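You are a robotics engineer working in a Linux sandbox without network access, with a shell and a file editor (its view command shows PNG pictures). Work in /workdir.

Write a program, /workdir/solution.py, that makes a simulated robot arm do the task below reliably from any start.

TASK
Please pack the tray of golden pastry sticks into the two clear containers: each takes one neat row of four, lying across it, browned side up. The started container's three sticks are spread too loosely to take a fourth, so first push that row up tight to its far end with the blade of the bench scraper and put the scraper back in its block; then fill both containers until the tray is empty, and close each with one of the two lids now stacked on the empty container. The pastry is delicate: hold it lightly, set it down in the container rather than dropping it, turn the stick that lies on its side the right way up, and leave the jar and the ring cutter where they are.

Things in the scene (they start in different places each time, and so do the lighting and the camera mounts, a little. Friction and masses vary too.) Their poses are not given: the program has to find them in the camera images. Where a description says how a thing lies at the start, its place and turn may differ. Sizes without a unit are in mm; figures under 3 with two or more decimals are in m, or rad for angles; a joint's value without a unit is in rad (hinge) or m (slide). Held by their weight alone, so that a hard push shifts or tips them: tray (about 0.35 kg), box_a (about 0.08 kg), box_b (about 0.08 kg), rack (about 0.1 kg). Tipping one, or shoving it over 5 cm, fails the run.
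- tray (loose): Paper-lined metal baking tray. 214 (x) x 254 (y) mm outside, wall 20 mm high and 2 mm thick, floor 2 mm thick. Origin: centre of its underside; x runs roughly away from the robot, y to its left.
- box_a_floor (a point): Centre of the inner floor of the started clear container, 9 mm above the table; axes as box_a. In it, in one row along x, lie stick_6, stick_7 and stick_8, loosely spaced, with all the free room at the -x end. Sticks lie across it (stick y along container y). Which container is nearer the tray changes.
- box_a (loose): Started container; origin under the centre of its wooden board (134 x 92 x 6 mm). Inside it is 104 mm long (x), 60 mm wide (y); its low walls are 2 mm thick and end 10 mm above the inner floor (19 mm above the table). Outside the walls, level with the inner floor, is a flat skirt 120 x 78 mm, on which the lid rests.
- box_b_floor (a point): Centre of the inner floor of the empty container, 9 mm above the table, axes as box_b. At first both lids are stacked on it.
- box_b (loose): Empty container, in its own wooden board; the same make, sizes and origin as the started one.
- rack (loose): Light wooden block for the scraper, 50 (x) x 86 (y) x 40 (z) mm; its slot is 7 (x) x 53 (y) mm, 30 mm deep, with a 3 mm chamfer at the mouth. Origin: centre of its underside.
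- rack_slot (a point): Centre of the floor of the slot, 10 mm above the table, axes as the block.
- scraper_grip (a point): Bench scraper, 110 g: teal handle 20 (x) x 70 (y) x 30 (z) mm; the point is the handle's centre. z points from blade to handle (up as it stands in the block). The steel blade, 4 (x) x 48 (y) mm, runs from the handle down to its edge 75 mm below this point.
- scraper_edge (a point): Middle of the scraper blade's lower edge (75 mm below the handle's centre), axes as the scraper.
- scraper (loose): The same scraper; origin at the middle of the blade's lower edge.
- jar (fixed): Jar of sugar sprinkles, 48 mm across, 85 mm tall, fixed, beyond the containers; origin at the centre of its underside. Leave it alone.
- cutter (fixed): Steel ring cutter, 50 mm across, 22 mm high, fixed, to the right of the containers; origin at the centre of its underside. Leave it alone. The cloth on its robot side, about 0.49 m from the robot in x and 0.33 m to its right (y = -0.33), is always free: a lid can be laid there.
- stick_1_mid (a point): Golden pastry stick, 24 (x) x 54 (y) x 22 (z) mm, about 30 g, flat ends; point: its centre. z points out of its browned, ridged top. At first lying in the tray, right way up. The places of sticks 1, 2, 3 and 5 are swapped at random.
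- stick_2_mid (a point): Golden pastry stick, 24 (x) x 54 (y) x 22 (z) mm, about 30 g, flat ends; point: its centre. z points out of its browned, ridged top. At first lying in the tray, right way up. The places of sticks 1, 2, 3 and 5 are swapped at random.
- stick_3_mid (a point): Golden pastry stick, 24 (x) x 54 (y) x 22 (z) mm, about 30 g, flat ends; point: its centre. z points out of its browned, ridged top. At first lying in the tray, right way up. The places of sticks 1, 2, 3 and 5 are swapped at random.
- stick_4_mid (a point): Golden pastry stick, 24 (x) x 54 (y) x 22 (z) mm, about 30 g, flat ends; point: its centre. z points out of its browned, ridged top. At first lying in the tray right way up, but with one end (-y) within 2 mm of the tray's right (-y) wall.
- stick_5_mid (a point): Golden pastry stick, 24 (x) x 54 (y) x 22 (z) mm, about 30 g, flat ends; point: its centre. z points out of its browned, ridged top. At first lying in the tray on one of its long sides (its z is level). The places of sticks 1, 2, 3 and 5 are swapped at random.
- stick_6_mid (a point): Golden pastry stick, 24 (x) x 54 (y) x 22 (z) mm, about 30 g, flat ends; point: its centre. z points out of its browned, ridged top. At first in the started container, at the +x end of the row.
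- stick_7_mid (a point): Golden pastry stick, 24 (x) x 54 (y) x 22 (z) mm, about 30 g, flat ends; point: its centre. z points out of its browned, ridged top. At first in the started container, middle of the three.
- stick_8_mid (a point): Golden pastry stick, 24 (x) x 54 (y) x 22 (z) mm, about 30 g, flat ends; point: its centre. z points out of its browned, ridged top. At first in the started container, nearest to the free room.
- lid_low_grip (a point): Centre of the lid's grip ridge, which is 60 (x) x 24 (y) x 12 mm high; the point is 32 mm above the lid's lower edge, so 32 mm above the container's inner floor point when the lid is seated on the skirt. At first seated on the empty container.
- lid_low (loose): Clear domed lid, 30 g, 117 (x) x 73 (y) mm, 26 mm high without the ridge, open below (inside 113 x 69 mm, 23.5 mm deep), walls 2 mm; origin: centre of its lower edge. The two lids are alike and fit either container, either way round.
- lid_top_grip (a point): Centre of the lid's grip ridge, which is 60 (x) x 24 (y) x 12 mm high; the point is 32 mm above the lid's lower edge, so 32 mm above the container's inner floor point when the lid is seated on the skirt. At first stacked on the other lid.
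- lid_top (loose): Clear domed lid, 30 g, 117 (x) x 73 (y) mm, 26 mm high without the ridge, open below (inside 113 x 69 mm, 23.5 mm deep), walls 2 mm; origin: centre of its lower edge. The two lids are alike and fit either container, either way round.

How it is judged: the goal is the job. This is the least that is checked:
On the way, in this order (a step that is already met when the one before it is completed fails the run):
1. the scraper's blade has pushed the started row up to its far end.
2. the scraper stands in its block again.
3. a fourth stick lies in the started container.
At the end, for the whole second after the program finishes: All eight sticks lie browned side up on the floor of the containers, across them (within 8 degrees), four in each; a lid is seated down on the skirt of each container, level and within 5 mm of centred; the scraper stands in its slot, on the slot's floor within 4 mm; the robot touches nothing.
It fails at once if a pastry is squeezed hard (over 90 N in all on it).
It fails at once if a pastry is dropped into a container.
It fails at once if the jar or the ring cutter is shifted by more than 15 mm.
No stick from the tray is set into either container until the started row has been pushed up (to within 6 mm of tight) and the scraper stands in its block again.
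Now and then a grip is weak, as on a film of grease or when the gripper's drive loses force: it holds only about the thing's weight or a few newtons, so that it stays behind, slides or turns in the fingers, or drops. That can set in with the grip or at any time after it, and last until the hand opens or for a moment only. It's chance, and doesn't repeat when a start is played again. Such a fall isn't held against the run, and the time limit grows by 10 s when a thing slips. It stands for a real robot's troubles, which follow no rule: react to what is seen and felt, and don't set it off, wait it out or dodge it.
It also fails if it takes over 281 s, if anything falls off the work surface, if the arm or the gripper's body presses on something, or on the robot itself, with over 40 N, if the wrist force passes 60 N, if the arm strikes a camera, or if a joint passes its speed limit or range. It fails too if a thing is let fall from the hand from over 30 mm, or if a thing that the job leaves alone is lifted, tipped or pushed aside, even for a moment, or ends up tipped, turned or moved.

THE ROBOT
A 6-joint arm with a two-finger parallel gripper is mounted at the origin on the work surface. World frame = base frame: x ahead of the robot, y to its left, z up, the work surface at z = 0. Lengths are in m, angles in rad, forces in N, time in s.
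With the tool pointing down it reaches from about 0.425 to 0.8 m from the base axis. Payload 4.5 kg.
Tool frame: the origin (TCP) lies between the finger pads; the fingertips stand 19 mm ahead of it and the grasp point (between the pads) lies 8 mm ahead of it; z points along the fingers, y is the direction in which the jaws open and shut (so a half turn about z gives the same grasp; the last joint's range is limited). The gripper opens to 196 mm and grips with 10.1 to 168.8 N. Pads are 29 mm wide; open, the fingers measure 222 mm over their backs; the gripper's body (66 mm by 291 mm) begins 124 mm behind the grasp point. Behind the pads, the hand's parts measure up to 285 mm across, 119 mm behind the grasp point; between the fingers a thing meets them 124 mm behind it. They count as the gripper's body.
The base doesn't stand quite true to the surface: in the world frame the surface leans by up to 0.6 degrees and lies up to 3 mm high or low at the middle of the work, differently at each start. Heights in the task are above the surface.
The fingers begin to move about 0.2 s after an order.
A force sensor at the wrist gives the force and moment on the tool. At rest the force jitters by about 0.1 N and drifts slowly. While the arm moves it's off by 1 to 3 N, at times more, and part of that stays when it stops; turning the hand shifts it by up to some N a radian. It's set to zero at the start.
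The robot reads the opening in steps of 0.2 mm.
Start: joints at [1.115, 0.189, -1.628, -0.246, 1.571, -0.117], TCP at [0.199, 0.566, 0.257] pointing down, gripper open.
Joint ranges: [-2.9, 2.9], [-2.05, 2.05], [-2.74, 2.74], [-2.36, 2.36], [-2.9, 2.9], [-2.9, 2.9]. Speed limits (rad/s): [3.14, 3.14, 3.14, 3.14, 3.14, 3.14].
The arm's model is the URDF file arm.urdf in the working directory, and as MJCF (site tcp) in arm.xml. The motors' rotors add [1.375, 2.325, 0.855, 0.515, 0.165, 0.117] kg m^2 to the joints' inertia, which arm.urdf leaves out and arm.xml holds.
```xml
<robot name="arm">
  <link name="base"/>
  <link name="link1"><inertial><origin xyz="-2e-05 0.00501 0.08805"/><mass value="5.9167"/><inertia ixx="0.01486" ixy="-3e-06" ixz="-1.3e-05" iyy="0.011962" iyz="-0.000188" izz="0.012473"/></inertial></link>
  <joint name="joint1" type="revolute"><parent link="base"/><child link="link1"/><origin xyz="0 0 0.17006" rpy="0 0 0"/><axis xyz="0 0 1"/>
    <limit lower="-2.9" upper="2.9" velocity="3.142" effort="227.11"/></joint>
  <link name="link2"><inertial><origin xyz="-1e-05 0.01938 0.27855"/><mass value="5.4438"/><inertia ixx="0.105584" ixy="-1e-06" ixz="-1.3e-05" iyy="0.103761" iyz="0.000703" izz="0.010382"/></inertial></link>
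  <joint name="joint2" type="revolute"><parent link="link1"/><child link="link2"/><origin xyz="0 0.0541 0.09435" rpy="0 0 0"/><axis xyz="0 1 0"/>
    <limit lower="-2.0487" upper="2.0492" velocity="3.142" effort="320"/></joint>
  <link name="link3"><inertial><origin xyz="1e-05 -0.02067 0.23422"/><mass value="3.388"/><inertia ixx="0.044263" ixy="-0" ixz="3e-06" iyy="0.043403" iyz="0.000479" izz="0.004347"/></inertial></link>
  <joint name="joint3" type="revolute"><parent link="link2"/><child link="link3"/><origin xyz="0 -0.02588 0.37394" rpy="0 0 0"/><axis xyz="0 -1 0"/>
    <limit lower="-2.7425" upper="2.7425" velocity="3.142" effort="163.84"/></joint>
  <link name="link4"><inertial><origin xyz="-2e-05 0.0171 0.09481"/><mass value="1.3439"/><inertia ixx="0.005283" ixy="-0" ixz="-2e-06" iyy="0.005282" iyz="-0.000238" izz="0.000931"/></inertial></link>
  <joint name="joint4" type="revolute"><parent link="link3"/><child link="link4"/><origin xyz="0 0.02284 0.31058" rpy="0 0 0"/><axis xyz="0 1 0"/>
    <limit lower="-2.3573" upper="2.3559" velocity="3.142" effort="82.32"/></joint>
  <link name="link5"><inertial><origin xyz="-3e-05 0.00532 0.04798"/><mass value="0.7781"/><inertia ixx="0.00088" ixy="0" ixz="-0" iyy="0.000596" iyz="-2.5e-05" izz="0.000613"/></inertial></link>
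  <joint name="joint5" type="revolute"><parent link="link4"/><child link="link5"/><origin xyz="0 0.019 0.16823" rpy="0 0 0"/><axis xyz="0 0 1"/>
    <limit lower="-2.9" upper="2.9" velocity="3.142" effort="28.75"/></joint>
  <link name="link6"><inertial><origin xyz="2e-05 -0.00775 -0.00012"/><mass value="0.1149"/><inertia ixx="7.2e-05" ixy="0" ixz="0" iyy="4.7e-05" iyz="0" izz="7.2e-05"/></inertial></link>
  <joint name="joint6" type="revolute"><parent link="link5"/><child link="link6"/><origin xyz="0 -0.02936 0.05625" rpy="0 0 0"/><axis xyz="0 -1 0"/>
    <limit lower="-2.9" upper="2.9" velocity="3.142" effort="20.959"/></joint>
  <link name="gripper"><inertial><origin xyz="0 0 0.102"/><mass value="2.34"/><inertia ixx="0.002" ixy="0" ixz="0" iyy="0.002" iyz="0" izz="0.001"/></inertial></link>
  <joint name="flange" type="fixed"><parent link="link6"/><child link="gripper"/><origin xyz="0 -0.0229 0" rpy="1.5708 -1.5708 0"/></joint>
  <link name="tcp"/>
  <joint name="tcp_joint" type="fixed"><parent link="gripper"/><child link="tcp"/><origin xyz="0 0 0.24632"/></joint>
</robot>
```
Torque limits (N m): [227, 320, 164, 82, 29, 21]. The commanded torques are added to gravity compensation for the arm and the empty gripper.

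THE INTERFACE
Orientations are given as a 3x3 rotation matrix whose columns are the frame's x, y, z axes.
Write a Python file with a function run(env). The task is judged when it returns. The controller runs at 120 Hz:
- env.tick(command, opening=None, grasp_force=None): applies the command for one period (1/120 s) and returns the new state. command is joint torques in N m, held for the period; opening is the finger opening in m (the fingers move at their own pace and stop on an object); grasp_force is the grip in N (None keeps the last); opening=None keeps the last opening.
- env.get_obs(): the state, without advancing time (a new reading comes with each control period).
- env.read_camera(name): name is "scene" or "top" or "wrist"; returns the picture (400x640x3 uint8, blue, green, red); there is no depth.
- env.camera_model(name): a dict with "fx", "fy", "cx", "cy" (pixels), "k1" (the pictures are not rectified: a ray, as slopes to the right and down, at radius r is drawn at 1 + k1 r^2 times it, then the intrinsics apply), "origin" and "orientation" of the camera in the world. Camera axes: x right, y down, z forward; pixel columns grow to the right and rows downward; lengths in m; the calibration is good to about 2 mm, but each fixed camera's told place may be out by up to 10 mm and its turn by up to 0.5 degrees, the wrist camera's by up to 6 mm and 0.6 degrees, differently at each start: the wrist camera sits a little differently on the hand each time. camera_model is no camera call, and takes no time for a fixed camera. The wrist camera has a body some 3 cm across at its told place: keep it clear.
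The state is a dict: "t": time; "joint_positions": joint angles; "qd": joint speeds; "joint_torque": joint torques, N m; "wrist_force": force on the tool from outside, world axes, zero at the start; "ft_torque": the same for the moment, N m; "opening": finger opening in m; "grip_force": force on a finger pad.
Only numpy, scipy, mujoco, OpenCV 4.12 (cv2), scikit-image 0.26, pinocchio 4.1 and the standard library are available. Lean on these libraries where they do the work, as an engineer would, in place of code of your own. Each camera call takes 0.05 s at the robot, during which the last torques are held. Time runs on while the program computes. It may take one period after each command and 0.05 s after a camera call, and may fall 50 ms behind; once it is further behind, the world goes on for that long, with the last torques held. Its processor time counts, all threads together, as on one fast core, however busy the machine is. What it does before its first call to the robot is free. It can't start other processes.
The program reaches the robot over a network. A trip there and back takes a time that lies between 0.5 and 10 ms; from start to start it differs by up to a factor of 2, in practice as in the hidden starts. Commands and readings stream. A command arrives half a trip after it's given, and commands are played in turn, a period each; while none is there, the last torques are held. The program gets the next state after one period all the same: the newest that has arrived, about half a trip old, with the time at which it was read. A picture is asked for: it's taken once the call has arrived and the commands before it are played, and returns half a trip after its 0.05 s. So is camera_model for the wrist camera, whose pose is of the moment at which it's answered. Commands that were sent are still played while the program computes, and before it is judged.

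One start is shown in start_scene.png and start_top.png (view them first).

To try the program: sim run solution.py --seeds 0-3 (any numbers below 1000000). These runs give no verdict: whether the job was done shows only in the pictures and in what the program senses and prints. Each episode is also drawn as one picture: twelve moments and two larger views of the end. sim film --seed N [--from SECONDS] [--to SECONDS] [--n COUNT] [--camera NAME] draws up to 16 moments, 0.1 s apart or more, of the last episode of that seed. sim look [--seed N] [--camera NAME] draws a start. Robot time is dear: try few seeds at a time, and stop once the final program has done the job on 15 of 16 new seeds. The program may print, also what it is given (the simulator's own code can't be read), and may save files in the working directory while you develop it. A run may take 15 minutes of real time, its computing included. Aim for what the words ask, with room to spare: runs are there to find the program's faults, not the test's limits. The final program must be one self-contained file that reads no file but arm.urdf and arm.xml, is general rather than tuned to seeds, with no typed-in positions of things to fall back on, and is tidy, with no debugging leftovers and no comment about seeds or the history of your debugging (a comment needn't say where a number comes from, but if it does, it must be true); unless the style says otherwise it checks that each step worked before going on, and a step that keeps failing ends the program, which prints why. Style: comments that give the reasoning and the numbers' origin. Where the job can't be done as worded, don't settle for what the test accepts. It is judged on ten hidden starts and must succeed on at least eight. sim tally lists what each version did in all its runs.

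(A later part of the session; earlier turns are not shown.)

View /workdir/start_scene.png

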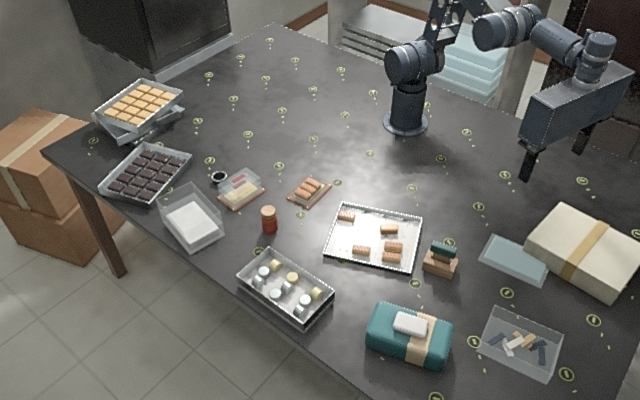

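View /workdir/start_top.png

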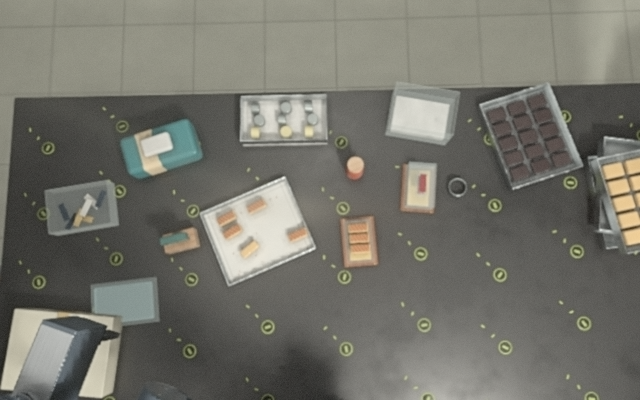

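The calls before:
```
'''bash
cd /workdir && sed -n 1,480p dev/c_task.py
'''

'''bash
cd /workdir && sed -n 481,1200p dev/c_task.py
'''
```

```text

def turns(limit, step, about=0.0):
    """Yaws to search: within +-limit degrees of a direction."""
    return about + np.radians(np.arange(-limit, limit + step / 2, step))


def best(found, name):
    if not found:
        raise Retry("the %s is not to be seen" % name)
    return found[0][0]


def refine(view, channel, pose, size, name, least=0.45, **options):
    pose, quality = fit([view], channel, pose, size, **options)
    if quality < least:
        raise Retry("the %s's outline does not fit (%.0f %%)" % (name, 100 * quality))
    return pose


def triangulate(views, channel, pose, size, heights):
    """Pose and quality of a thing of unknown height that was found in the first of the views.

    From two views the height is good to 1 mm, but the lean only to several degrees.
    """
    eye = views[0].camera[:3, 3]
    trials = []
    for z in heights:
        place = eye + (pose[:3, 3] - eye) * (eye[2] - z) / (eye[2] - pose[2, 3])
        trials.append(fit(views, channel, frame(place, yaw_of(pose)), size, LEVEL, (5, 3, 2)))
    return fit(views, channel, max(trials, key=lambda trial: trial[1])[0], size, FREE, (4, 3, 2, 2))


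def lean_of(pose):
    return np.arccos(min(abs(pose[2, 2]), 1.0))


@dataclass(eq=False)
class Stick:
    """A stick as it lies: the pose of its upper face's centre (y along it, z out of that face)."""

    face: np.ndarray
    kind: str  # which face is up: "crust" or "dough"

    @property
    def patch(self):
        """The channel and the size that its upper face is fitted with."""
        return ("brown", CRUST) if self.kind == "crust" else ("warm", DOUGH)

    @property
    def size(self):
        """A stick with a plain face up is taken to lie on its side."""
        return STICK if self.kind == "crust" else STICK[::-1]

    @property
    def doubt(self):
        """How well its height is known: a plain face may be 22 or 24 mm up, and has no border."""
        return (2.5 if self.kind == "crust" else 5) * MM

    @property
    def centre(self):
        return self.face @ shift(z=-self.size[2] / 2)


def find_sticks(view, centre, extent, floor, yaws=turns(90, 7.5), kinds=("crust", "dough")):
    """All sticks lying flat on a floor of the given height, within +-extent of a place."""
    sticks = []
    for kind in kinds:
        model = Stick(np.eye(4), kind)
        channel, size = model.patch
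        for pose, _ in search(view, kind, size, (*centre, floor + model.size[2]), extent, yaws):
            pose, quality = fit([view], channel, pose, size)
            if quality > 0.55 and all(apart(pose, other.face) > 18 * MM for other in sticks):
                sticks.append(Stick(frame(pose[:3, 3], fold(yaw_of(pose))), kind))
    return sticks


def resting_scraper(place, yaw, floor):
    """The handle's pose when it and the blade's edge both lie on a level floor."""
    lean = np.arctan2((HANDLE[0] - BLADE[0]) / 2, BLADE[2] - HANDLE[2] / 2)
    height = (HANDLE[0] * np.cos(lean) + HANDLE[2] * np.sin(lean)) / 2
    return frame((*place, floor + height), yaw, lean - np.pi / 2)


def locate_scraper(views, rough):
    """Pose of a fallen scraper's handle, with the side that is more upwards as its +x."""
    lying, quality = triangulate(views, "teal", rough, HANDLE_SEEN[::-1], np.arange(10, 90, 10) * MM)
    if quality < 0.4:
        raise Retry("the fallen scraper's outline does not fit")
    # The handle shows its long axis well, but only the blade shows its roll about that axis.
    along, across = np.linspace(-0.07, -0.025, 12), np.linspace(-0.02, 0.02, 12)
    border = np.array([(0, side * BLADE[1] / 2, z) for side in (-1, 1) for z in along]
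                      + [(0, y, -BLADE[2]) for y in across])
    outward = np.repeat([(0, -2 * MM, 0), (0, 2 * MM, 0), (0, 0, -2 * MM)], 12, axis=0)

    def blade_contrast(pose):
        """Steel can look darker or brighter than what it lies on, so any edge counts."""
        steps = [np.subtract(*(view.sample(view.bright, view.project(apply(pose, border + d)))
                               for d in (outward, -outward))) for view in views]
        return np.minimum(np.abs(steps), 25).mean()

    rolls = [lying @ frame((0, 0, 0), 0, angle) for angle in np.radians(np.arange(0, 360, 3))]
    possible = [pose for pose in rolls if -3 * MM < (pose @ shift(z=-BLADE[2]))[2, 3] < pose[2, 3] + 0.04]
    pose = max(possible, key=blade_contrast)
    pose, _ = fit(views, "teal", pose, HANDLE_SEEN, (3 * MM, 3 * MM, 3 * MM, 0, 0, 0), (3, 2))
    pose = pose @ frame((0, 0, 0), np.pi * (pose[2, 0] < 0))
    # The rounded outline gives the lean to some 5 degrees only; on a floor it is known exactly.
    resting = resting_scraper(pose[:2, 3], np.arctan2(-pose[0, 1], pose[1, 1]), TRAY_FLOOR / 2)
    if abs((pose - resting)[2, 3]) < 3.5 * MM and lean_of(relative(resting, pose)) < np.radians(12):
        return resting
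    return pose


def rough_layout(view):
    """Poses of tray, handle, upper lid, started container, jar and cutter in the top picture.

    That camera's told pose can put them all some 25 mm out.
    """
    def find(name, kind, size, z, yaws, rim, accept, reach=0.8, band=1.0):
        # The strip of table ahead of the robot that it can reach, and a little beyond.
        found = search(view, kind, size, (0.62, 0.0, z), (0.26, 0.6), yaws, 3 * MM, rim, 0.08, band)
        return best([(pose, score) for pose, score in found
                     if np.hypot(*pose[:2, 3]) < reach and accept(pose)], name)

    def clear_of(*others):
        """Off the tray, and too far from the other things to be a part of one."""
        return lambda pose: (box_distance(relative(tray, pose)[:2, 3], 0, TRAY[:2]) > 10 * MM
                             and all(apart(pose, other) > 0.075 for other in others))

    def over_wood(pose):
        """Other things are teal too, but only the handle has its block below it."""
        block = shell(at_height(pose, RACK[2]), RACK_TOP)
        return view.sample(view.likeness("warm"), view.project(block)).mean() > 0.15

    tray = find("tray", "tray", TRAY, TRAY[2], turns(45, 3), 12 * MM, lambda pose: True)
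    handle = find("scraper", "handle", HANDLE, SLOT_FLOOR + BLADE[2] + HANDLE[2] / 3,
                  turns(45, 7.5), 9 * MM, over_wood)
    lid = find("lid", "label", LABEL, BOX_FLOOR + LID[2] + LID_HEIGHT, turns(30, 7.5), 6 * MM,
               clear_of(handle))
    box = find("started container", "warm", BOARD, BOARD[2], turns(30, 5), 9 * MM,
               clear_of(handle, lid))
    jar = find("jar", "warm", JAR, 0.8 * JAR[2], [0.0], 12 * MM, clear_of(handle, lid, box), 0.86)
    cutter = find("cutter", "cutter", CUTTER + 8 * MM, CUTTER[2] / 2, [0.0], 9 * MM,
                  lambda pose: pose[1, 3] < jar[1, 3] and clear_of(lid, box, jar)(pose),
                  0.86, 14 * MM)
    return tray, handle, lid, box, jar, cutter


# -------------------------------------------------------------------------------------- task

@dataclass(eq=False)
class Container:
    floor: np.ndarray  # pose of the inner floor's centre; the row is built from the +x end
    row: list  # the sticks that lie in their places, from the +x end

    def row_end(self):
        """Where the free room begins, along the container."""
        if not self.row:
            return BOX_INSIDE[0] / 2
        last = relative(self.floor, self.row[-1].centre)
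        return apply(last, corners(STICK))[:, 0].min()

    def neat(self):
        """Whether the row lies across the container; the task allows 8 degrees."""
        return all(abs(yaw_of(relative(self.floor, s.face))) < np.radians(6) for s in self.row)

    def full(self):
        return len(self.row) == 4 and self.neat()

    def slack(self):
        """How far the row's last stick is from where it would lie if the row were tight."""
        if not self.row:
            return 0.0
        tight = BOX_INSIDE[0] / 2 - (len(self.row) - 0.5) * STICK[0]
        return tight - relative(self.floor, self.row[-1].face)[0, 3]


@dataclass
class Load:
    """What the hand holds: its reference pose in the tool's frame, and the room it needs."""

    offset: np.ndarray
    radius: float
    hang: float  # how far it reaches below the TCP


class Packer:
    LOOK = 0.13  # TCP height for pictures: the fingertips clear the scraper, the tallest thing
    OVERVIEW = 0.18  # high enough for the whole tray to be in the picture
    SLANT = 0.075  # from this TCP height up, a slanted hand's body passes above the scraper
    STICK_FORCE = 12.0  # near the gripper's least; 24 N in all against the 90 N limit
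    LID_FORCE, SCRAPER_FORCE = 20.0, 45.0
    # The pads are 5 mm wider than a stick. Held 3 mm off centre they stay off its neighbour, and
    # reaching 9.5 mm down its ends they stay 2.5 mm above the container's wall.
    PACKING_GRIP = hand((-3 * MM, 0, TIP - 9.5 * MM))

    def __init__(self, env):
        self.env, self.arm = env, Arm(env)
        self.load = None
        self.loose = []  # sticks in the tray
        self.setbacks = 0  # since the last step that went through
        self.arm.wait(0.1)
        self.arm.idle()
        self.lens = env.camera_model("wrist")
        self.mount = relative(self.arm.measured, self.told_pose(self.lens))

    @staticmethod
    def told_pose(lens):
        pose = shift(*lens["origin"])
        pose[:3, :3] = lens["orientation"]
        return pose

    @property
    def wary(self):
        """After a mishap things may have moved or may lie aslant, and get a closer look."""
        return self.setbacks > 0

    def say(self, text):
        print("%5.1f s  %s" % (self.arm.obs["t"], text))

    def note(self, name, trouble):
        self.say("%s: %s" % (name, trouble))
        self.setbacks += 1
        if self.arm.held_width is None:
            self.load = None

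    def back_off(self):
        """Up, away from whatever the hand or its load has met."""
        try:
            self.arm.rise(self.arm.pose[2, 3] + 15 * MM, 0.05)
        except Retry as trouble:
            self.note("backing off", trouble)

    def attempt(self, name, step, *args, tries=5):
        """Run a step, which starts from what it sees, until it goes through."""
        for _ in range(tries):
            try:
                step(*args)
                self.setbacks = 0
                return
            except Retry as trouble:
                self.note(name, trouble)
                self.back_off()
        raise Failed("%s went wrong %d times" % (name, tries))

    # ---- looking

    def picture(self):
        self.arm.wait(0.15)
        self.arm.idle()
        image = self.env.read_camera("wrist")
        self.arm.idle()
        tool = self.arm.measured
        return View(image, self.lens, tool @ self.mount, tool, self.arm.obs["opening"])

    def look_from(self, place, height=LOOK, yaw=0.0, opening=0.13):
        """A picture with the camera straight above a place, where heights matter least."""
        xy = np.asarray(place[:2]) - apply(hand((0, 0, 0), yaw), self.mount[:3, 3])[:2]
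        if self.setbacks > 1:  # glare can spoil a picture, but not from another place as well
            xy += 30 * MM * np.array([np.cos(2.4 * self.setbacks), np.sin(2.4 * self.setbacks)])
        radius = np.clip(np.hypot(*xy), 0.35, 0.78)
        # Close to the base the hand has to be higher, or the elbow would fold too far.
        goal = hand((*xy * radius / np.hypot(*xy), max(height, 0.53 - radius)), yaw)
        self.cross(goal, None if self.load else opening)
        return self.picture()

    def look_aside(self, place, side):
        """A picture from about 100 mm beside the point above a place; side is 1 or -1."""
        step = np.array([0.06, -0.085 * np.sign(place[1])])
        return self.look_from(np.asarray(place[:2]) + side * step, opening=OPEN)

    def look_twice(self, place):
        """From above and from the side, which gives heights."""
        return [self.look_from(place, opening=OPEN), self.look_aside(place, 1)]

    def settle(self, views, patch, pose, flat_heights, tolerance):
        """A thing at a height where it lies flat is level; else a third view measures its lean."""
        level = frame(pose[:3, 3], yaw_of(pose))
        if np.abs(np.asarray(flat_heights) - pose[2, 3]).min() < tolerance:
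            return level, True
        views = views + [self.look_aside(pose[:2, 3], -1)]
        trials = [fit(views, patch[0], start, patch[1], FREE) for start in (level, pose)]
        return max(trials, key=lambda trial: trial[1])[0], False

    def survey(self):
        """Find everything, and calibrate the wrist camera and the table's plane on the way."""
        lens = self.env.camera_model("top")
        self.arm.idle()
        top = View(self.env.read_camera("top"), lens, self.told_pose(lens))
        tray, handle, lids, box, jar, cutter = rough_layout(top)
        self.tray, self.jar, self.cutter = tray, at_height(jar, JAR[2] / 2), cutter
        self.rack, self.handle = at_height(handle, RACK[2] / 2), handle
        self.lids = [lids @ shift(z=-LID[2]), lids]
        self.started = Container(at_height(box, BOX_FLOOR), [])
        self.empty = Container(at_height(lids, BOX_FLOOR), [])
        self.calibrate((tray[:2, 3] + box[:2, 3] + lids[:2, 3]) / 3)
        self.attempt("finding the tray", self.survey_tray)
        # The top camera's error is nearly the same everywhere; the tray shows what it is.
        for pose in (self.jar, self.cutter, self.rack, self.handle, self.started.floor,
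                     self.empty.floor, *self.lids):
            pose[:2, 3] += self.tray[:2, 3] - tray[:2, 3]

    def calibrate(self, middle):
        """Turning the hand shows the mount's sideways error; tilting it shows the rest."""
        x, y = np.clip(middle[0], 0.52, 0.58), middle[1]
        stations = [(0, 0.2, 0, 0), (-0.04, 0, 0, 0.4), (0, -0.12, 1.5, 0), (0, 0, 1.5, 0.45),
                    (0, -0.05, 0.7, -0.3), (0, 0, -1.4, 0.45), (0, 0.1, -1.4, 0),
                    (-0.05, -0.15, -0.7, 0.3), (-0.05, -0.1, 0, 0), (-0.05, 0.15, 0.7, 0.3)]
        views = []
        for dx, dy, yaw, tilt in stations:
            self.arm.move(hand((x + dx, y + dy, self.OVERVIEW), yaw, tilt), 0.35)
            views.append(self.picture())
            if len(views) >= 7:  # the last three only serve when too few rings were seen
                mount, base, error = calibrate(views, self.mount)
                if error < 0.5 * MM:
                    break
        if error > 1.2 * MM:
            raise Failed("too few table marks were seen to calibrate the wrist camera")
        self.mount, self.arm.base = mount, base
        self.say("calibrated to %.2f mm" % (error / MM))

    def survey_tray(self):
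        view = self.look_from(self.tray[:2, 3] + (0.02, 0), self.OVERVIEW, opening=OPEN)
        found = search(view, "rim", TRAY_TOP, (*self.tray[:2, 3], TRAY[2]), 30 * MM,
                       turns(5, 1, yaw_of(self.tray)), least=0.15, band=5 * MM)
        self.tray = refine(view, "bright", best(found, "tray"), TRAY_TOP, "tray", reaches=(3, 2))
        extent = np.abs(self.tray[:2, :2]) @ TRAY[:2] / 2
        self.loose = [stick for stick in find_sticks(view, self.tray[:2, 3], extent, TRAY_FLOOR)
                      if self.inside_tray(stick.face) > 9 * MM]

    def inside_tray(self, pose):
        return -box_distance(relative(self.tray, pose)[:2, 3], 0, TRAY[:2])

    def inspect(self, box):
        """Measure a container, and the sticks that lie browned side up within its walls."""
        view = self.look_from(box.floor[:2, 3], opening=OPEN)
        found = search(view, "warm", BOARD, (*box.floor[:2, 3], BOARD[2]), 30 * MM,
                       turns(12, 3, yaw_of(box.floor)), 2 * MM, 5 * MM, 0.3)
        board = refine(view, "warm", best(found, "container"), BOARD_TOP, "container")
        box.floor = at_height(board, BOX_FLOOR)
        box.row = []
        sticks = find_sticks(view, box.floor[:2, 3], (55 * MM, 20 * MM), BOX_FLOOR,
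                             turns(15, 5, yaw_of(box.floor)), ["crust"])
        for stick in sorted(sticks, key=lambda s: -relative(box.floor, s.face)[0, 3]):
            place = relative(box.floor, stick.face)
            # 1 mm is allowed for the measurement; no stick fits between the walls at 21 degrees.
            within = np.abs(place[:2, 3]) < (BOX_INSIDE - STICK[:2]) / 2 + 1 * MM
            if within.all() and abs(yaw_of(place)) < np.radians(21):
                box.row.append(stick)

    # ---- keeping clear

    def obstacles(self, ignore=None):
        """Points on everything that stands on the table near the work."""
        self.arm.idle()  # all planning starts here
        parts = [shell(at_height(self.tray, TRAY[2] / 2), TRAY - (3 * MM, 3 * MM, 0), top=False),
                 shell(self.jar, JAR + (20 * MM, 20 * MM, 0), step=10 * MM),
                 shell(self.cutter, CUTTER + (20 * MM, 20 * MM, 0), step=10 * MM),
                 shell(self.rack, RACK, step=8 * MM)]
        if self.handle is not None:
            parts.append(shell(self.handle, HANDLE, step=8 * MM))
            parts.append(shell(self.handle @ shift(z=-BLADE[2] / 2), BLADE, step=8 * MM))
        for lid in self.lids:
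            if lid is not None:
                parts.append(shell(lid @ shift(z=-RIDGE[2] / 2), RIDGE))
                parts.append(shell(lid @ shift(z=-RIDGE[2] - LID[2] / 2), LID, step=8 * MM))
        for box in (self.started, self.empty):
            wall = BOX_RIM - BOX_FLOOR
            parts.append(shell(box.floor @ shift(z=wall / 2), (*BOX_INSIDE + 2 * MM, wall), False))
            parts.append(shell(box.floor @ shift(z=-wall / 2), (*BOARD[:2], wall), step=10 * MM))
        parts += [shell(stick.centre, stick.size)
                  for stick in self.loose + self.started.row + self.empty.row if stick is not ignore]
        return np.vstack(parts)

    def clearance(self, tool, opening, points):
        """Least distance from the fingers, and 10 mm less from the bulkier parts, to the points.

        The space between the fingers counts too: what stands in it would be pinched.
        """
        local = apply(np.linalg.inv(tool), points)
        body = box_distance(local, (0, 0, -0.23), (0.066, 0.291, 0.238)).min()
        camera = box_distance(local, self.mount[:3, 3], (0.04, 0.04, 0.04)).min()
        fingers = box_distance(local, (0, 0, TIP - 0.07), (PAD, opening + 2 * FINGER, 0.14))
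        return min(fingers.min(), body - 10 * MM, camera - 10 * MM)

    def fits(self, tool, opening, points, margin=2.5 * MM):
        """Whether the hand can be at a pose, clear of the points and of the floor."""
        tips = apply(tool, corners(np.array([PAD, opening + 2 * FINGER, 0])) + (0, 0, TIP))
        above = at_height(tool, max(tool[2, 3] + 45 * MM, self.SLANT + 10 * MM))
        # Slanted further, the body and the camera would come down among things that are not mapped.
        return (lean_of(tool) < np.radians(52) and tips[:, 2].min() > TRAY_FLOOR + 1 * MM
                and self.clearance(tool, opening, points) > margin
                and self.arm.can_follow(tool, above, upright(above)))

    def bare_spots(self, size, near):
        """Places on the table that a thing of this size fits with 22 mm to spare, nearest first."""
        points = self.obstacles()[:, :2]
        # Further out than this stand other things, which are not mapped.
        spots = [np.array([x, y]) for x in np.arange(0.33, 0.64, 0.02)
                 for y in np.arange(-0.47, 0.34, 0.02) if 0.45 < np.hypot(x, y) < 0.72]
        return (spot for spot in sorted(spots, key=lambda s: np.linalg.norm(s - near))
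                if box_distance(points, spot, size).min() > 22 * MM)

    def cross(self, goal, opening=None):
        """Up and across to above the goal, no higher than need be, so that a slip is a short fall."""
        arm = self.arm
        radius, hang = max(opening or 0, arm.obs["opening"]) / 2 + FINGER + PAD / 2, TIP
        if self.load is not None:
            radius, hang = max(radius, self.load.radius), self.load.hang
        start = arm.pose
        points, way = self.obstacles(), goal[:2, 3] - start[:2, 3]
        along = np.clip((points[:, :2] - start[:2, 3]) @ way / (way @ way + 1e-12), 0, 1)
        near = np.linalg.norm(points[:, :2] - start[:2, 3] - along[:, None] * way, axis=1)
        height = points[near < radius + 12 * MM, 2].max(initial=STICK[0]) + hang + 12 * MM
        # The arm reaches less far with the hand slanted, so it travels with it upright.
        if lean_of(start) > 0.1:
            arm.rise(max(self.SLANT, min(height, start[2, 3] + 30 * MM)), 0.15)
            arm.move(upright(at_height(arm.pose, max(height, arm.pose[2, 3]))))
        arm.rise(height, 0.15)
        if opening is not None:
            arm.opening = opening
        if lean_of(goal) > 0.1:
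            arm.move(upright(at_height(goal, max(height, goal[2, 3], self.SLANT))))
            height = self.SLANT if self.load is None else max(height, self.SLANT)
        arm.move(at_height(goal, max(height, goal[2, 3])))
        if opening is not None:
            arm.set_fingers(opening)

    def travel(self, goal, opening=None):
        self.cross(goal, opening)
        self.arm.move(goal, 0.12)

    # ---- holding

    def approach(self, tool, opening):
        """Bring the open fingers down around a thing; slowly where they could meet it."""
        self.travel(shift(z=30 * MM) @ tool, opening)
        self.arm.move(tool, 0.04)

    def take(self, thing, width, force, radius, hang):
        """Close the fingers, which centres the thing between them and squares it to them."""
        self.arm.wait(0.1)
        self.arm.grip(width, force)
        offset = relative(self.arm.measured, thing)
        offset[1, 3] = 0
        self.load = Load(offset, radius, hang)

    def lift(self, height, has_slid=lambda: False):
        """Raise what was gripped; if the grip is felt or seen to give way, put it back."""
        start = self.arm.pose[2, 3]
        self.arm.rise(start + height, 0.045)
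        if self.arm.faltered or has_slid():
            self.arm.touch_down(start)
            self.let_go()
            raise Retry("the grip is weak")

    def tool_for(self, thing):
        """The tool pose that puts the held thing at a pose."""
        return thing @ np.linalg.inv(self.load.offset)

    def creep(self, patch, name):
        """How far the held thing has moved along the pads, the one way that it easily can."""
        view = self.picture()
        held = view.tool @ self.load.offset
        seen = refine(view, "brown", held, patch, name,
                      freedom=(5 * MM, 2 * MM, 1 * MM, 0, 0.05, 0.05))
        return relative(held, seen)[0, 3]

    def lower(self, thing, beyond=5 * MM):
        """Lower the held thing towards a pose until it is borne; returns how far short it stops."""
        height = self.tool_for(thing)[2, 3]
        return self.arm.touch_down(height - beyond) - height

    def set_down(self, thing, allowed):
        """Lower the held thing into its place; if it stops too short, something is in the way.

        In a greasy grip it slides up the pads unfelt. So the hand goes on for only 1.8 mm: more
        than the error in height, less than the fingertips' clearance over wall or dome.
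        """
        short = self.lower(thing, 1.8 * MM)
        if short > allowed:
```

```text
            raise Retry("it met something %.1f mm too high" % (short / MM))

    def let_go(self, spread=8 * MM):
        self.load = None
        self.arm.release(self.arm.obs["opening"] + spread)
        self.arm.rise(self.arm.pose[2, 3] + 28 * MM, 0.06)

    # ---- the scraper

    def find_rack(self):
        view = self.look_from(self.rack[:2, 3], yaw=np.pi / 2)
        found = search(view, "block", RACK, (*self.rack[:2, 3], RACK[2]), 50 * MM,
                       turns(21, 3, yaw_of(self.rack)), least=0.2)
        top = refine(view, "warm", best(found, "block"), RACK_TOP, "block")
        self.rack = at_height(top, RACK[2] / 2)
        return view

    def scraper_stands(self):
        """Measure the block, and the handle above it; whether the scraper stands in the slot."""
        view = self.find_rack()
        standing = at_height(self.rack, SLOT_FLOOR + BLADE[2])
        # Leaning in the slot moves the handle by up to 9 mm. At another height it would not fit.
        for pose, _ in search(view, "handle", HANDLE_SEEN, standing[:3, 3] + (0, 0, 0.01), 12 * MM,
                              turns(6, 3, yaw_of(standing)))[:1]:
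            handle, quality = fit([view], "teal", at_height(pose, standing[2, 3]), HANDLE_SEEN)
            if quality > 0.6:
                self.handle = handle
                return True
        return False

    def slide(self):
        """How far the upright scraper has slid down in the fingers, to about 5 mm.

        It is read from where the teal of the handle's top fades at its outer end. Over the rounded
        edge that happens as if the top were 10 mm lower, as seen in pictures without a slide.
        """
        handle = self.load.offset @ shift(z=BLADE[2] + HANDLE[2] / 2)
        if abs(handle[1, 0]) < 0.9:
            return 0.0  # held by its ends, after a fall
        view = self.picture()
        slides = np.arange(-25, 55) * MM
        edge = [[(HANDLE_SEEN[1] / 2, y * MM, handle[2, 3] + 10 * MM + slide) for y in (-4, 0, 4)]
                for slide in slides]
        teal = view.sample(view.teal, view.project(apply(view.tool, np.array(edge)))).mean(1)
        return np.max(slides[teal >= 0.8 * teal.max()], initial=0.0)

    def take_scraper(self):
        # The scraper can lean in its slot. Closing above the slot stands it up without dragging
        # the block. The fingertips go 8 mm past the handle, so that a slide does not end the grip.
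        along = relative(self.rack, self.handle)[1, 3]
        handle = at_height(self.rack @ shift(y=along), SLOT_FLOOR + BLADE[2])
        reach = HANDLE[2] + 8 * MM
        tool = handle @ hand((0, 0, HANDLE[2] / 2 + TIP - reach), np.pi / 2)
        self.travel(shift(z=reach + 15 * MM) @ tool, HANDLE[0] + 26 * MM)
        self.arm.move(tool, 0.045)
        # It is carried high enough to pass even when it has slid to the fingertips.
        self.take(handle @ shift(z=-BLADE[2]), HANDLE[0], self.SCRAPER_FORCE, 40 * MM,
                  TIP + BLADE[2] + HANDLE[2] / 2 - 5 * MM)
        self.lift(25 * MM, lambda: self.slide() > 10 * MM)  # the blade is still in the slot
        self.handle = None

    def push_row(self):
        """Put the blade down in the free room and move it to where the tight row begins."""
        box = self.started
        self.stow_scraper()  # which measures it, if it stands there
        self.take_scraper()
        entry = box.floor @ shift(x=(box.row_end() - BOX_INSIDE[0] / 2) / 2)
        self.cross(self.tool_for(entry))
        slide = self.slide()
        self.arm.move(self.tool_for(entry @ shift(z=30 * MM + slide)), 0.1)
        self.arm.move(self.tool_for(entry @ shift(z=12 * MM + slide)), 0.04)
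        self.set_down(entry, 9 * MM + slide)
        height = self.arm.pose[2, 3] + 2 * MM
        self.arm.rise(height, 0.02)
        # The container slides at a force too small to feel, so the push is by distance.
        end = BOX_INSIDE[0] / 2 - 3 * STICK[0] - BLADE[0] / 2 + 0.5 * MM
        for x in (end, end - 4 * MM):
            self.arm.move(at_height(self.tool_for(box.floor @ shift(x=x)), height), 0.015)
            self.arm.wait(0.1)
        self.arm.rise(height + 25 * MM, 0.06)

    def insert_scraper(self):
        """Feel for the slot, in the direction in which the blade can swing between the pads."""
        slot = at_height(self.rack, SLOT_FLOOR)
        self.cross(self.tool_for(slot @ shift(z=45 * MM)))
        slide = self.slide()
        swing = self.tool_for(slot)[:2, 0] / np.linalg.norm(self.tool_for(slot)[:2, 0])
        for aside in (0, 6, -6, 12, -12):  # the chamfer catches a blade that is 4 mm out
            aim = shift(*swing * aside * MM) @ slot
            above = self.tool_for(aim @ shift(z=40 * MM + slide))
            self.arm.move(above, 0.06)
            if self.lower(aim) < 15 * MM + slide:  # the block's top would stop it 30 mm short
                self.handle = at_height(self.rack, SLOT_FLOOR + BLADE[2])
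                return self.let_go(20 * MM)
            self.arm.rise(above[2, 3], 0.04)
        raise Retry("the blade does not find the slot")

    def find_fallen_scraper(self):
        """The pose of the handle, wherever the scraper lies."""
        places = [pose for pose in (self.handle, self.arm.lost_at, self.rack) if pose is not None]
        self.handle = None
        for place in places:
            view = self.look_from(place[:2, 3], self.OVERVIEW, opening=OPEN)
            for pose, _ in search(view, "handle", HANDLE + (6 * MM, 0, 0), (*place[:2, 3], 0.03),
                                  (0.14, 0.2), turns(90, 7.5), 2 * MM, 8 * MM)[:1]:
                views = self.look_twice(pose[:2, 3]) + [self.look_aside(pose[:2, 3], -1)]
                found = search(views[0], "handle", HANDLE + (6 * MM, 0, 0), pose[:3, 3], 30 * MM,
                               turns(90, 5), rim=8 * MM)
                return locate_scraper(views, best(found, "fallen scraper"))
        raise Retry("the fallen scraper is not to be seen")

    def end_grips(self, handle, slants, points, shifts=(0,), margin=2 * MM):
        """Grips on the handle's ends that fit, in its frame, each with the opening to come in with.

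        They lean by some degrees from its top towards its +x, and are shifted by some mm along its z.
        """
        for spread, along, slant, up, turn in itertools.product((18, 8), shifts, slants, (0, 4, 8),
                                                                (0, np.pi)):
            # The fingertips go 4 mm past the centre, and are raised as the ground demands.
            grip = (hand((up * MM, 0, along * MM), 0, np.radians(slant))
                    @ frame((0, 0, 4 * MM - TIP), turn))
            if self.fits(handle @ grip, HANDLE[1] + spread * MM, points, margin):
                yield grip, HANDLE[1] + spread * MM

    def righting_grip(self, handle, points, margin=2 * MM):
        """A grip that also fits with the scraper standing in the block, either way round."""
        standing = at_height(self.rack, SLOT_FLOOR + BLADE[2])
        for grip, opening in self.end_grips(handle, (0, 20, 45, 35), points, margin=margin):
            for turn in (frame((0, 0, 0), 0), frame((0, 0, 0), np.pi)):
                if self.fits(standing @ turn @ grip, opening, points):
                    return grip, opening, turn
        return None

    def pick_up_scraper(self):
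        """Grip a fallen scraper so that it can be stood up; failing that, lay it where it can."""
        handle = self.find_fallen_scraper()
        points = self.obstacles()
        self.handle = handle

        def take(grip, opening, turn):
            self.approach(handle @ grip, opening)
            self.take(handle @ turn @ shift(z=-BLADE[2]), HANDLE[1], self.SCRAPER_FORCE, 0.09,
                      TIP + BLADE[2] + 10 * MM)
            self.lift(20 * MM)
            self.handle = None

        way = self.righting_grip(handle, points)
        if way is not None:
            return take(*way)
        for grip, opening in itertools.islice(
                self.end_grips(handle, (90, 70, 110, 50), points, (0, -10, 10, -18, 18)), 4):
            for spot in itertools.islice(self.bare_spots((0.11, 0.11), handle[:2, 3]), 0, 40, 8):
                for yaw in np.arange(-4, 4) * np.pi / 4:
                    # Lying flat, with the middle of its length on the spot.
                    flat = resting_scraper(spot - 30 * MM * np.array([np.cos(yaw), np.sin(yaw)]), yaw, 0)
                    if self.fits(flat @ grip, opening, points) and self.righting_grip(flat, points, 5 * MM):
                        take(grip, opening, np.eye(4))
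                        self.travel(self.tool_for(shift(z=20 * MM) @ flat @ shift(z=-BLADE[2])))
                        self.lower(flat @ shift(z=-BLADE[2]))
                        self.handle = flat
                        return self.let_go(16 * MM)
        raise Retry("the fallen scraper cannot be gripped")

    def stow_scraper(self):
        """Get the scraper into its block, from the hand or from wherever it has fallen."""
        if self.load is not None and self.wary:
            self.find_rack()
        for _ in range(5):
            if self.load is not None:
                self.insert_scraper()
            laid_flat = self.handle is not None and self.handle[2, 3] < RACK[2]
            if not laid_flat and self.scraper_stands():
                return
            self.pick_up_scraper()
        raise Retry("the scraper does not stay in its block")

    def measure_started_row(self):
        self.inspect(self.started)
        if len(self.started.row) != 3:
            raise Retry("%d sticks are seen in it instead of 3" % len(self.started.row))

    def tighten_row(self):
        for _ in range(5):
            self.attempt("measuring the started row", self.measure_started_row)
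            if self.started.slack() < 2.5 * MM:
                return self.say("the row is %.1f mm from tight, the scraper stands in its block"
                                % (self.started.slack() / MM))
            try:
                self.push_row()
            except Retry as trouble:
                self.note("pushing the row up", trouble)
                self.back_off()
            self.attempt("stowing the scraper", self.stow_scraper)
        raise Failed("the started row stays loose")

    # ---- the sticks

    def grips(self, stick):
        """Upright grips on a stick, best first: (tool in the face's frame, width, opening)."""
        width, length, _ = stick.size
        for depth, spread in ((14 * MM, 14 * MM), (9 * MM, 8 * MM)):
            ways = [((x * MM, 0), 0, length) for x in (0, -4, 4, -9, 9)]
            ways += [((0, y * MM), np.pi / 2, width) for y in (0, -10, 10, -20, 20)]
            for place, turn, across in ways:
                yaw = fold(yaw_of(stick.face) + turn) - yaw_of(stick.face)
                yield hand((*place, TIP - depth), yaw), across, across + spread

    def take_stick(self, stick, tool, width, opening):
        self.approach(tool, opening)
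        self.take(stick.face, width, self.STICK_FORCE, 35 * MM, TIP + 14 * MM)
        self.lift(12 * MM)
        for sticks in (self.loose, self.started.row, self.empty.row):
            if stick in sticks:
                sticks.remove(stick)

    def free_spot(self, stick, kind, suits):
        """The nearest pose on the tray's floor, with a kind of face up, that suits the caller."""
        points = self.obstacles(stick)
        height = TRAY_FLOOR + Stick(stick.face, kind).size[2]
        spots = [at_height(self.tray @ shift(x * 0.02, y * 0.02), height)
                 for x in range(-3, 4) for y in range(-4, 5)]
        # 52 mm round a stick's centre is enough for an end grip, however the stick is turned.
        spots = [s for s in spots if np.linalg.norm(points[:, :2] - s[:2, 3], axis=1).min() > 0.052]
        for spot in sorted(spots, key=lambda s: apart(s, stick.face) + 1.5 * apart(s, self.tray)):
            for turn in sorted(np.arange(-6, 6) * np.pi / 6, key=abs):
                face = frame(spot[:3, 3], yaw_of(stick.face) + turn)
                if suits(face, points):
                    return face
        return None

    def lay_in_tray(self, face, kind):
        self.travel(self.tool_for(shift(z=12 * MM) @ face))
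        self.lower(face)  # the spot is bare, so whatever bears the stick is the floor
        self.let_go(12 * MM)
        self.loose.append(Stick(face, kind))

    def move_stick(self, stick, suits=lambda face, points: True):
        """Carry a stick, as it lies, to a free spot in the tray."""
        points = self.obstacles(stick)
        for margin in (2.5 * MM, 0.5 * MM):
            for grip, width, opening in self.grips(stick):
                if not self.fits(stick.face @ grip, opening, points, margin):
                    continue
                spot = self.free_spot(stick, stick.kind, lambda face, points: (
                    self.fits(face @ grip, width + 12 * MM, points) and suits(face, points)))
                if spot is not None:
                    self.take_stick(stick, stick.face @ grip, width, opening)
                    self.lay_in_tray(spot, stick.kind)
                    return True
        return False

    @staticmethod
    def slanted_grip(size, tilt, turn):
        """An end grip from 45 degrees, in the frame of the upper face.

        The fingertips stop 2.5 mm short of the stick's axis, which keeps their lower corner
        some 3 mm above the floor both before and after a quarter turn.
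        """
        return (shift(z=-size[2] / 2) @ hand((0, 0, 0), 0, tilt) @ frame((0, 0, 0), turn)
                @ shift(z=-TIP - 2.5 * MM))

    def crust_side(self, stick):
        """Turn the stick's frame so that its x points out of the crust, if that is on a side."""
        hues = []
        for sign in (1, -1):
            face = stick.face @ frame((0, 0, 0), np.pi * (sign < 0))
            view = self.look_from(apply(face, np.array([0.11, 0, 0])))
            side = face @ frame((stick.size[0] / 2, 0, -10 * MM), 0, np.pi / 2)
            hues.append((view.colour("hue", shell(side, (8 * MM, 40 * MM, 0), step=2 * MM)), face))
            if hues[-1][0] > 0.17:
                break
        stick.face = max(hues, key=lambda item: np.nan_to_num(item[0]))[1]

    def turn_stick(self, stick):
        """Roll a stick a quarter turn, crust upwards: grip it at +45 degrees, lay it at -45."""
        self.crust_side(stick)
        opening = STICK[1] + 14 * MM
        ways = [(self.slanted_grip(stick.size, np.pi / 4, turn),
                 self.slanted_grip(STICK, -np.pi / 4, turn)) for turn in (0, np.pi)]
        points = self.obstacles(stick)
        for before, after in ways:
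            if not self.fits(stick.face @ before, opening, points):
                continue
            spot = self.free_spot(stick, "crust",
                                  lambda face, points: self.fits(face @ after, opening, points))
            if spot is not None:
                self.take_stick(stick, stick.face @ before, STICK[1], opening)
                self.load.offset = np.linalg.inv(after)
                self.lay_in_tray(spot, "crust")
                return True

        # The wrist cannot slant every way everywhere: first lay the stick where it can.
        def can_roll(face, points):
            return any(all(self.fits(face @ grip, opening, points, 6 * MM) for grip in way)
                       for way in ways)

        return self.move_stick(stick, can_roll)

    def look_closely(self, stick):
        """Measure a stick from straight above; returns whether it lies flat on its floor."""
        channel, size = stick.patch
        if self.wary:
            views = self.look_twice(stick.face[:2, 3])
            face, quality = triangulate(views, channel, stick.face, size,
                                        stick.face[2, 3] + np.array([0, 10, 20]) * MM)
            if quality > 0.55:
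                face, flat = self.settle(views, stick.patch, face, [stick.face[2, 3]], stick.doubt)
                if not flat:
                    stick.face = face
                    return False
        else:
            views = [self.look_from(stick.face[:2, 3])]
        stick.face = refine(views[0], channel, stick.face, size, "stick")
        return True

    def find_stray(self, box):
        """Look for a stick that is neither flat in the tray nor in a row."""
        known = [stick.face for stick in self.loose + self.started.row + self.empty.row]
        places = [box.floor, self.tray]
        if self.arm.lost_at is not None:
            places = [self.arm.lost_at, *places, shift(x=-0.1) @ self.arm.lost_at]
        heights = np.arange(22, 90, 11) * MM  # from on the table to on the stacked lids
        for place in places:
            views, strays = self.look_twice(place[:2, 3]), []
            for kind in ("crust", "dough"):
                channel, size = Stick(place, kind).patch
                for pose, _ in search(views[0], kind, size, (*place[:2, 3], 0.028), (0.12, 0.15),
                                      turns(90, 7.5), 2 * MM, least=0.3):
                    if any(apart(pose, face) < 4 * MM for face in known):
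                        continue
                    face, quality = triangulate(views, channel, pose, size, heights)
                    # Boards and container floors have like colours, but lie lower than any stick.
                    if quality > 0.55 and face[2, 3] > 17 * MM and all(
                            np.linalg.norm((face - other)[:3, 3]) > 15 * MM for other in known):
                        strays.append((quality, Stick(face, kind)))
            if strays:
                stick = max(strays, key=lambda item: item[0])[1]
                views = self.look_twice(stick.face[:2, 3])
                face, _ = fit(views, stick.patch[0], stick.face, stick.patch[1], FREE)
                floors = np.array([0, TRAY_FLOOR, BOX_FLOOR])
                stick.face, _ = self.settle(views, stick.patch, face, floors + stick.size[2], 2 * MM)
                return stick
        raise Retry("a stick is missing and not to be found")

    def pack_stick(self, stick, box):
        self.take_stick(stick, stick.face @ self.PACKING_GRIP, STICK[1], STICK[1] + 12 * MM)

        # Go down 4 mm from the row, then close up to it just above the floor.
        def place(gap, lift):
            return box.floor @ shift(box.row_end() - gap - STICK[0] / 2, 0, STICK[2] + lift)

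        room = box.row_end() + BOX_INSIDE[0] / 2 - STICK[0]
        gap = min(4 * MM, room / 2)
        self.cross(self.tool_for(place(gap, 0)))
        creep = self.creep(CRUST, "held stick")
        if abs(creep) > 2.5 * MM:
            raise Retry("the stick has moved %.1f mm in the fingers" % (creep / MM))
        self.load.offset = self.load.offset @ shift(x=creep)
        self.arm.move(self.tool_for(place(gap, 28 * MM)), 0.1)
        self.arm.move(self.tool_for(place(gap, 3 * MM)), 0.03)
        self.arm.move(self.tool_for(place(min(gap, 0.7 * MM), 3 * MM)), 0.01)
        self.set_down(place(0, 0), 2.8 * MM)
        self.let_go()
        count = len(box.row)
        self.inspect(box)
        if len(box.row) != count + 1:
            raise Retry("the stick does not lie as it should")
        self.say("a stick is packed, %d in the row" % len(box.row))

    def put_back(self):
        """Lay a stick that is still in the hand back in the tray, to grip it afresh."""
        spot = self.free_spot(Stick(self.tray, "crust"), "crust", lambda face, points: self.fits(
            self.tool_for(face), self.arm.obs["opening"] + 12 * MM, points))
        if spot is None:
            raise Failed("there is no room in the tray for the stick in the hand")
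        self.lay_in_tray(spot, "crust")

    def fetch(self, stick):
        """Bring a stick that lies where it should not to the tray."""
        if not self.move_stick(stick):
            raise Retry("there is no room for the fingers at a stray stick")
        self.say("a stray stick is back in the tray")

    def advance(self, box):
        """Do the next thing that filling a container needs, as things now look."""
        if self.load is not None:
            self.put_back()
        if self.wary:  # a stick may have fallen into the container, or onto its wall
            self.inspect(box)
            if box.row and not self.look_closely(box.row[-1]):
                return self.fetch(box.row[-1])
        if box.full():
            return None
        self.survey_tray()
        if len(self.loose) + len(self.started.row) + len(self.empty.row) < 8:
            self.fetch(self.find_stray(box))
            return self.inspect(box)
        if not box.neat() or box.slack() > 4.5 * MM:  # of the 8 mm that a full row has spare
            return self.fetch(box.row[-1])
        room = {stick: self.clearance(stick.face @ self.PACKING_GRIP, STICK[1] + 12 * MM,
                                      self.obstacles(stick))
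                for stick in self.loose if stick.kind == "crust"}
        if room and max(room.values()) > 2.5 * MM:
            stick = max(room, key=room.get)
            if self.wary and not self.look_closely(stick):
                return self.fetch(stick)
            return self.pack_stick(stick, box)
        # Sticks that are hemmed in come before those that need turning, which takes more room.
        for stick in sorted(self.loose, key=lambda s: s.kind):
            if (self.wary or stick.kind == "dough") and not self.look_closely(stick):
                return self.fetch(stick)
            if self.move_stick(stick) if stick.kind == "crust" else self.turn_stick(stick):
                return self.say("a stick with its %s up is laid afresh" % stick.kind)
        raise Retry("no stick in the tray can be gripped")

    def fill(self, box):
        for _ in range(14):  # twice what the five sticks need
            self.attempt("filling", self.advance, box)
            if box.full():
                return
        raise Failed("the container does not get full")

    # ---- the lids

    def find_lid(self, index):
        """Measure a lid's label from two sides, since it may lie at any height."""
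        known, other = self.lids[index], self.lids[1 - index]
        if known is None:  # it slipped out of the fingers
            known = at_height(self.arm.lost_at, BOX_FLOOR + LID_HEIGHT)
        views = self.look_twice(known[:2, 3])
        found = search(views[0], "label", LABEL, known[:3, 3], 0.11, turns(90, 7.5), 2 * MM)
        for pose, _ in sorted(found, key=lambda item: apart(item[0], known)):
            pose, quality = triangulate(views, "brown", pose, LABEL, np.arange(38, 90, 12) * MM)
            if quality > 0.6 and np.linalg.norm((pose - other)[:3, 3]) > 14 * MM:
                floors = np.array([0, BOX_FLOOR, BOX_FLOOR + LID[2]])  # table, container, other lid
                pose, _ = self.settle(views, ("brown", LABEL), pose, floors + LID_HEIGHT, 2 * MM)
                self.lids[index] = pose @ frame((0, 0, 0), fold(yaw_of(pose)) - yaw_of(pose))
                return self.lids[index]
        raise Retry("the lid is not to be seen")

    def take_lid(self, index):
        label = self.find_lid(index)
        # The fingertips stop 2.5 mm above the lid's dome.
        self.approach(label @ hand((0, 0, TIP - RIDGE[2] + 2.5 * MM)), RIDGE[1] + 14 * MM)
        self.take(label, RIDGE[1], self.LID_FORCE, 70 * MM,
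                  TIP + LID[2] + 3 * MM + 70 * MM * np.sin(lean_of(label)))
        self.lift(15 * MM)
        self.lids[index] = None

    def lower_lid(self, index, goal, allowed):
        self.arm.move(self.tool_for(goal @ shift(z=27 * MM)), 0.1)
        self.arm.move(self.tool_for(goal @ shift(z=14 * MM)), 0.04)
        self.set_down(goal, allowed)
        self.lids[index] = goal
        self.let_go()

    def park_lid(self, index):
        """Lay a lid on the bare table. The suggested spot can be taken, so: as near as fits."""
        if self.load is None:
            self.take_lid(index)
        spot = next(self.bare_spots(LID[:2], LID_PARK), None)
        if spot is None:
            raise Failed("there is no bare spot for a lid")
        goal = shift(*spot, LID_HEIGHT)
        self.cross(self.tool_for(goal))
        self.lower_lid(index, goal, np.inf)

    def close(self, box, index):
        if self.wary:  # the lid may have shifted in the fingers, or be in the way: start afresh
            if self.load is not None or apart(self.find_lid(index), box.floor) < 0.1:
                self.park_lid(index)
            self.inspect(box)
            if not box.full():
                self.fill(box)
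        self.take_lid(index)
        goal = box.floor @ shift(z=LID_HEIGHT)
        self.cross(self.tool_for(goal))
        self.load.offset = self.load.offset @ shift(x=self.creep(LABEL, "held lid"))
        # A lid that stands on the container's wall instead of its skirt is 10 mm too high.
        self.lower_lid(index, goal, 5 * MM)
        error = relative(goal, self.find_lid(index))
        if np.hypot(*error[:2, 3]) > 4 * MM or abs(error[2, 3]) > 2.5 * MM:
            raise Retry("the lid is not seated")
        self.say("a lid is seated, %.1f mm off centre" % (np.hypot(*error[:2, 3]) / MM))

    # ---- the job

    def work(self):
        low, top = 0, 1
        self.survey()
        self.tighten_row()
        self.fill(self.started)
        # The empty container lies under both lids: one goes on the full one, the other waits.
        self.attempt("closing the started container", self.close, self.started, top)
        self.attempt("laying the second lid aside", self.park_lid, low)
        self.attempt("measuring the empty container", self.inspect, self.empty)
        self.fill(self.empty)
        self.attempt("closing the second container", self.close, self.empty, low)


def run(env):
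    packer = Packer(env)
    try:
        packer.work()
        packer.say("done")
    except (Failed, Retry) as reason:
        packer.say("stopped: %s" % reason)
    packer.arm.wait(0.2)
    packer.arm.idle()
```

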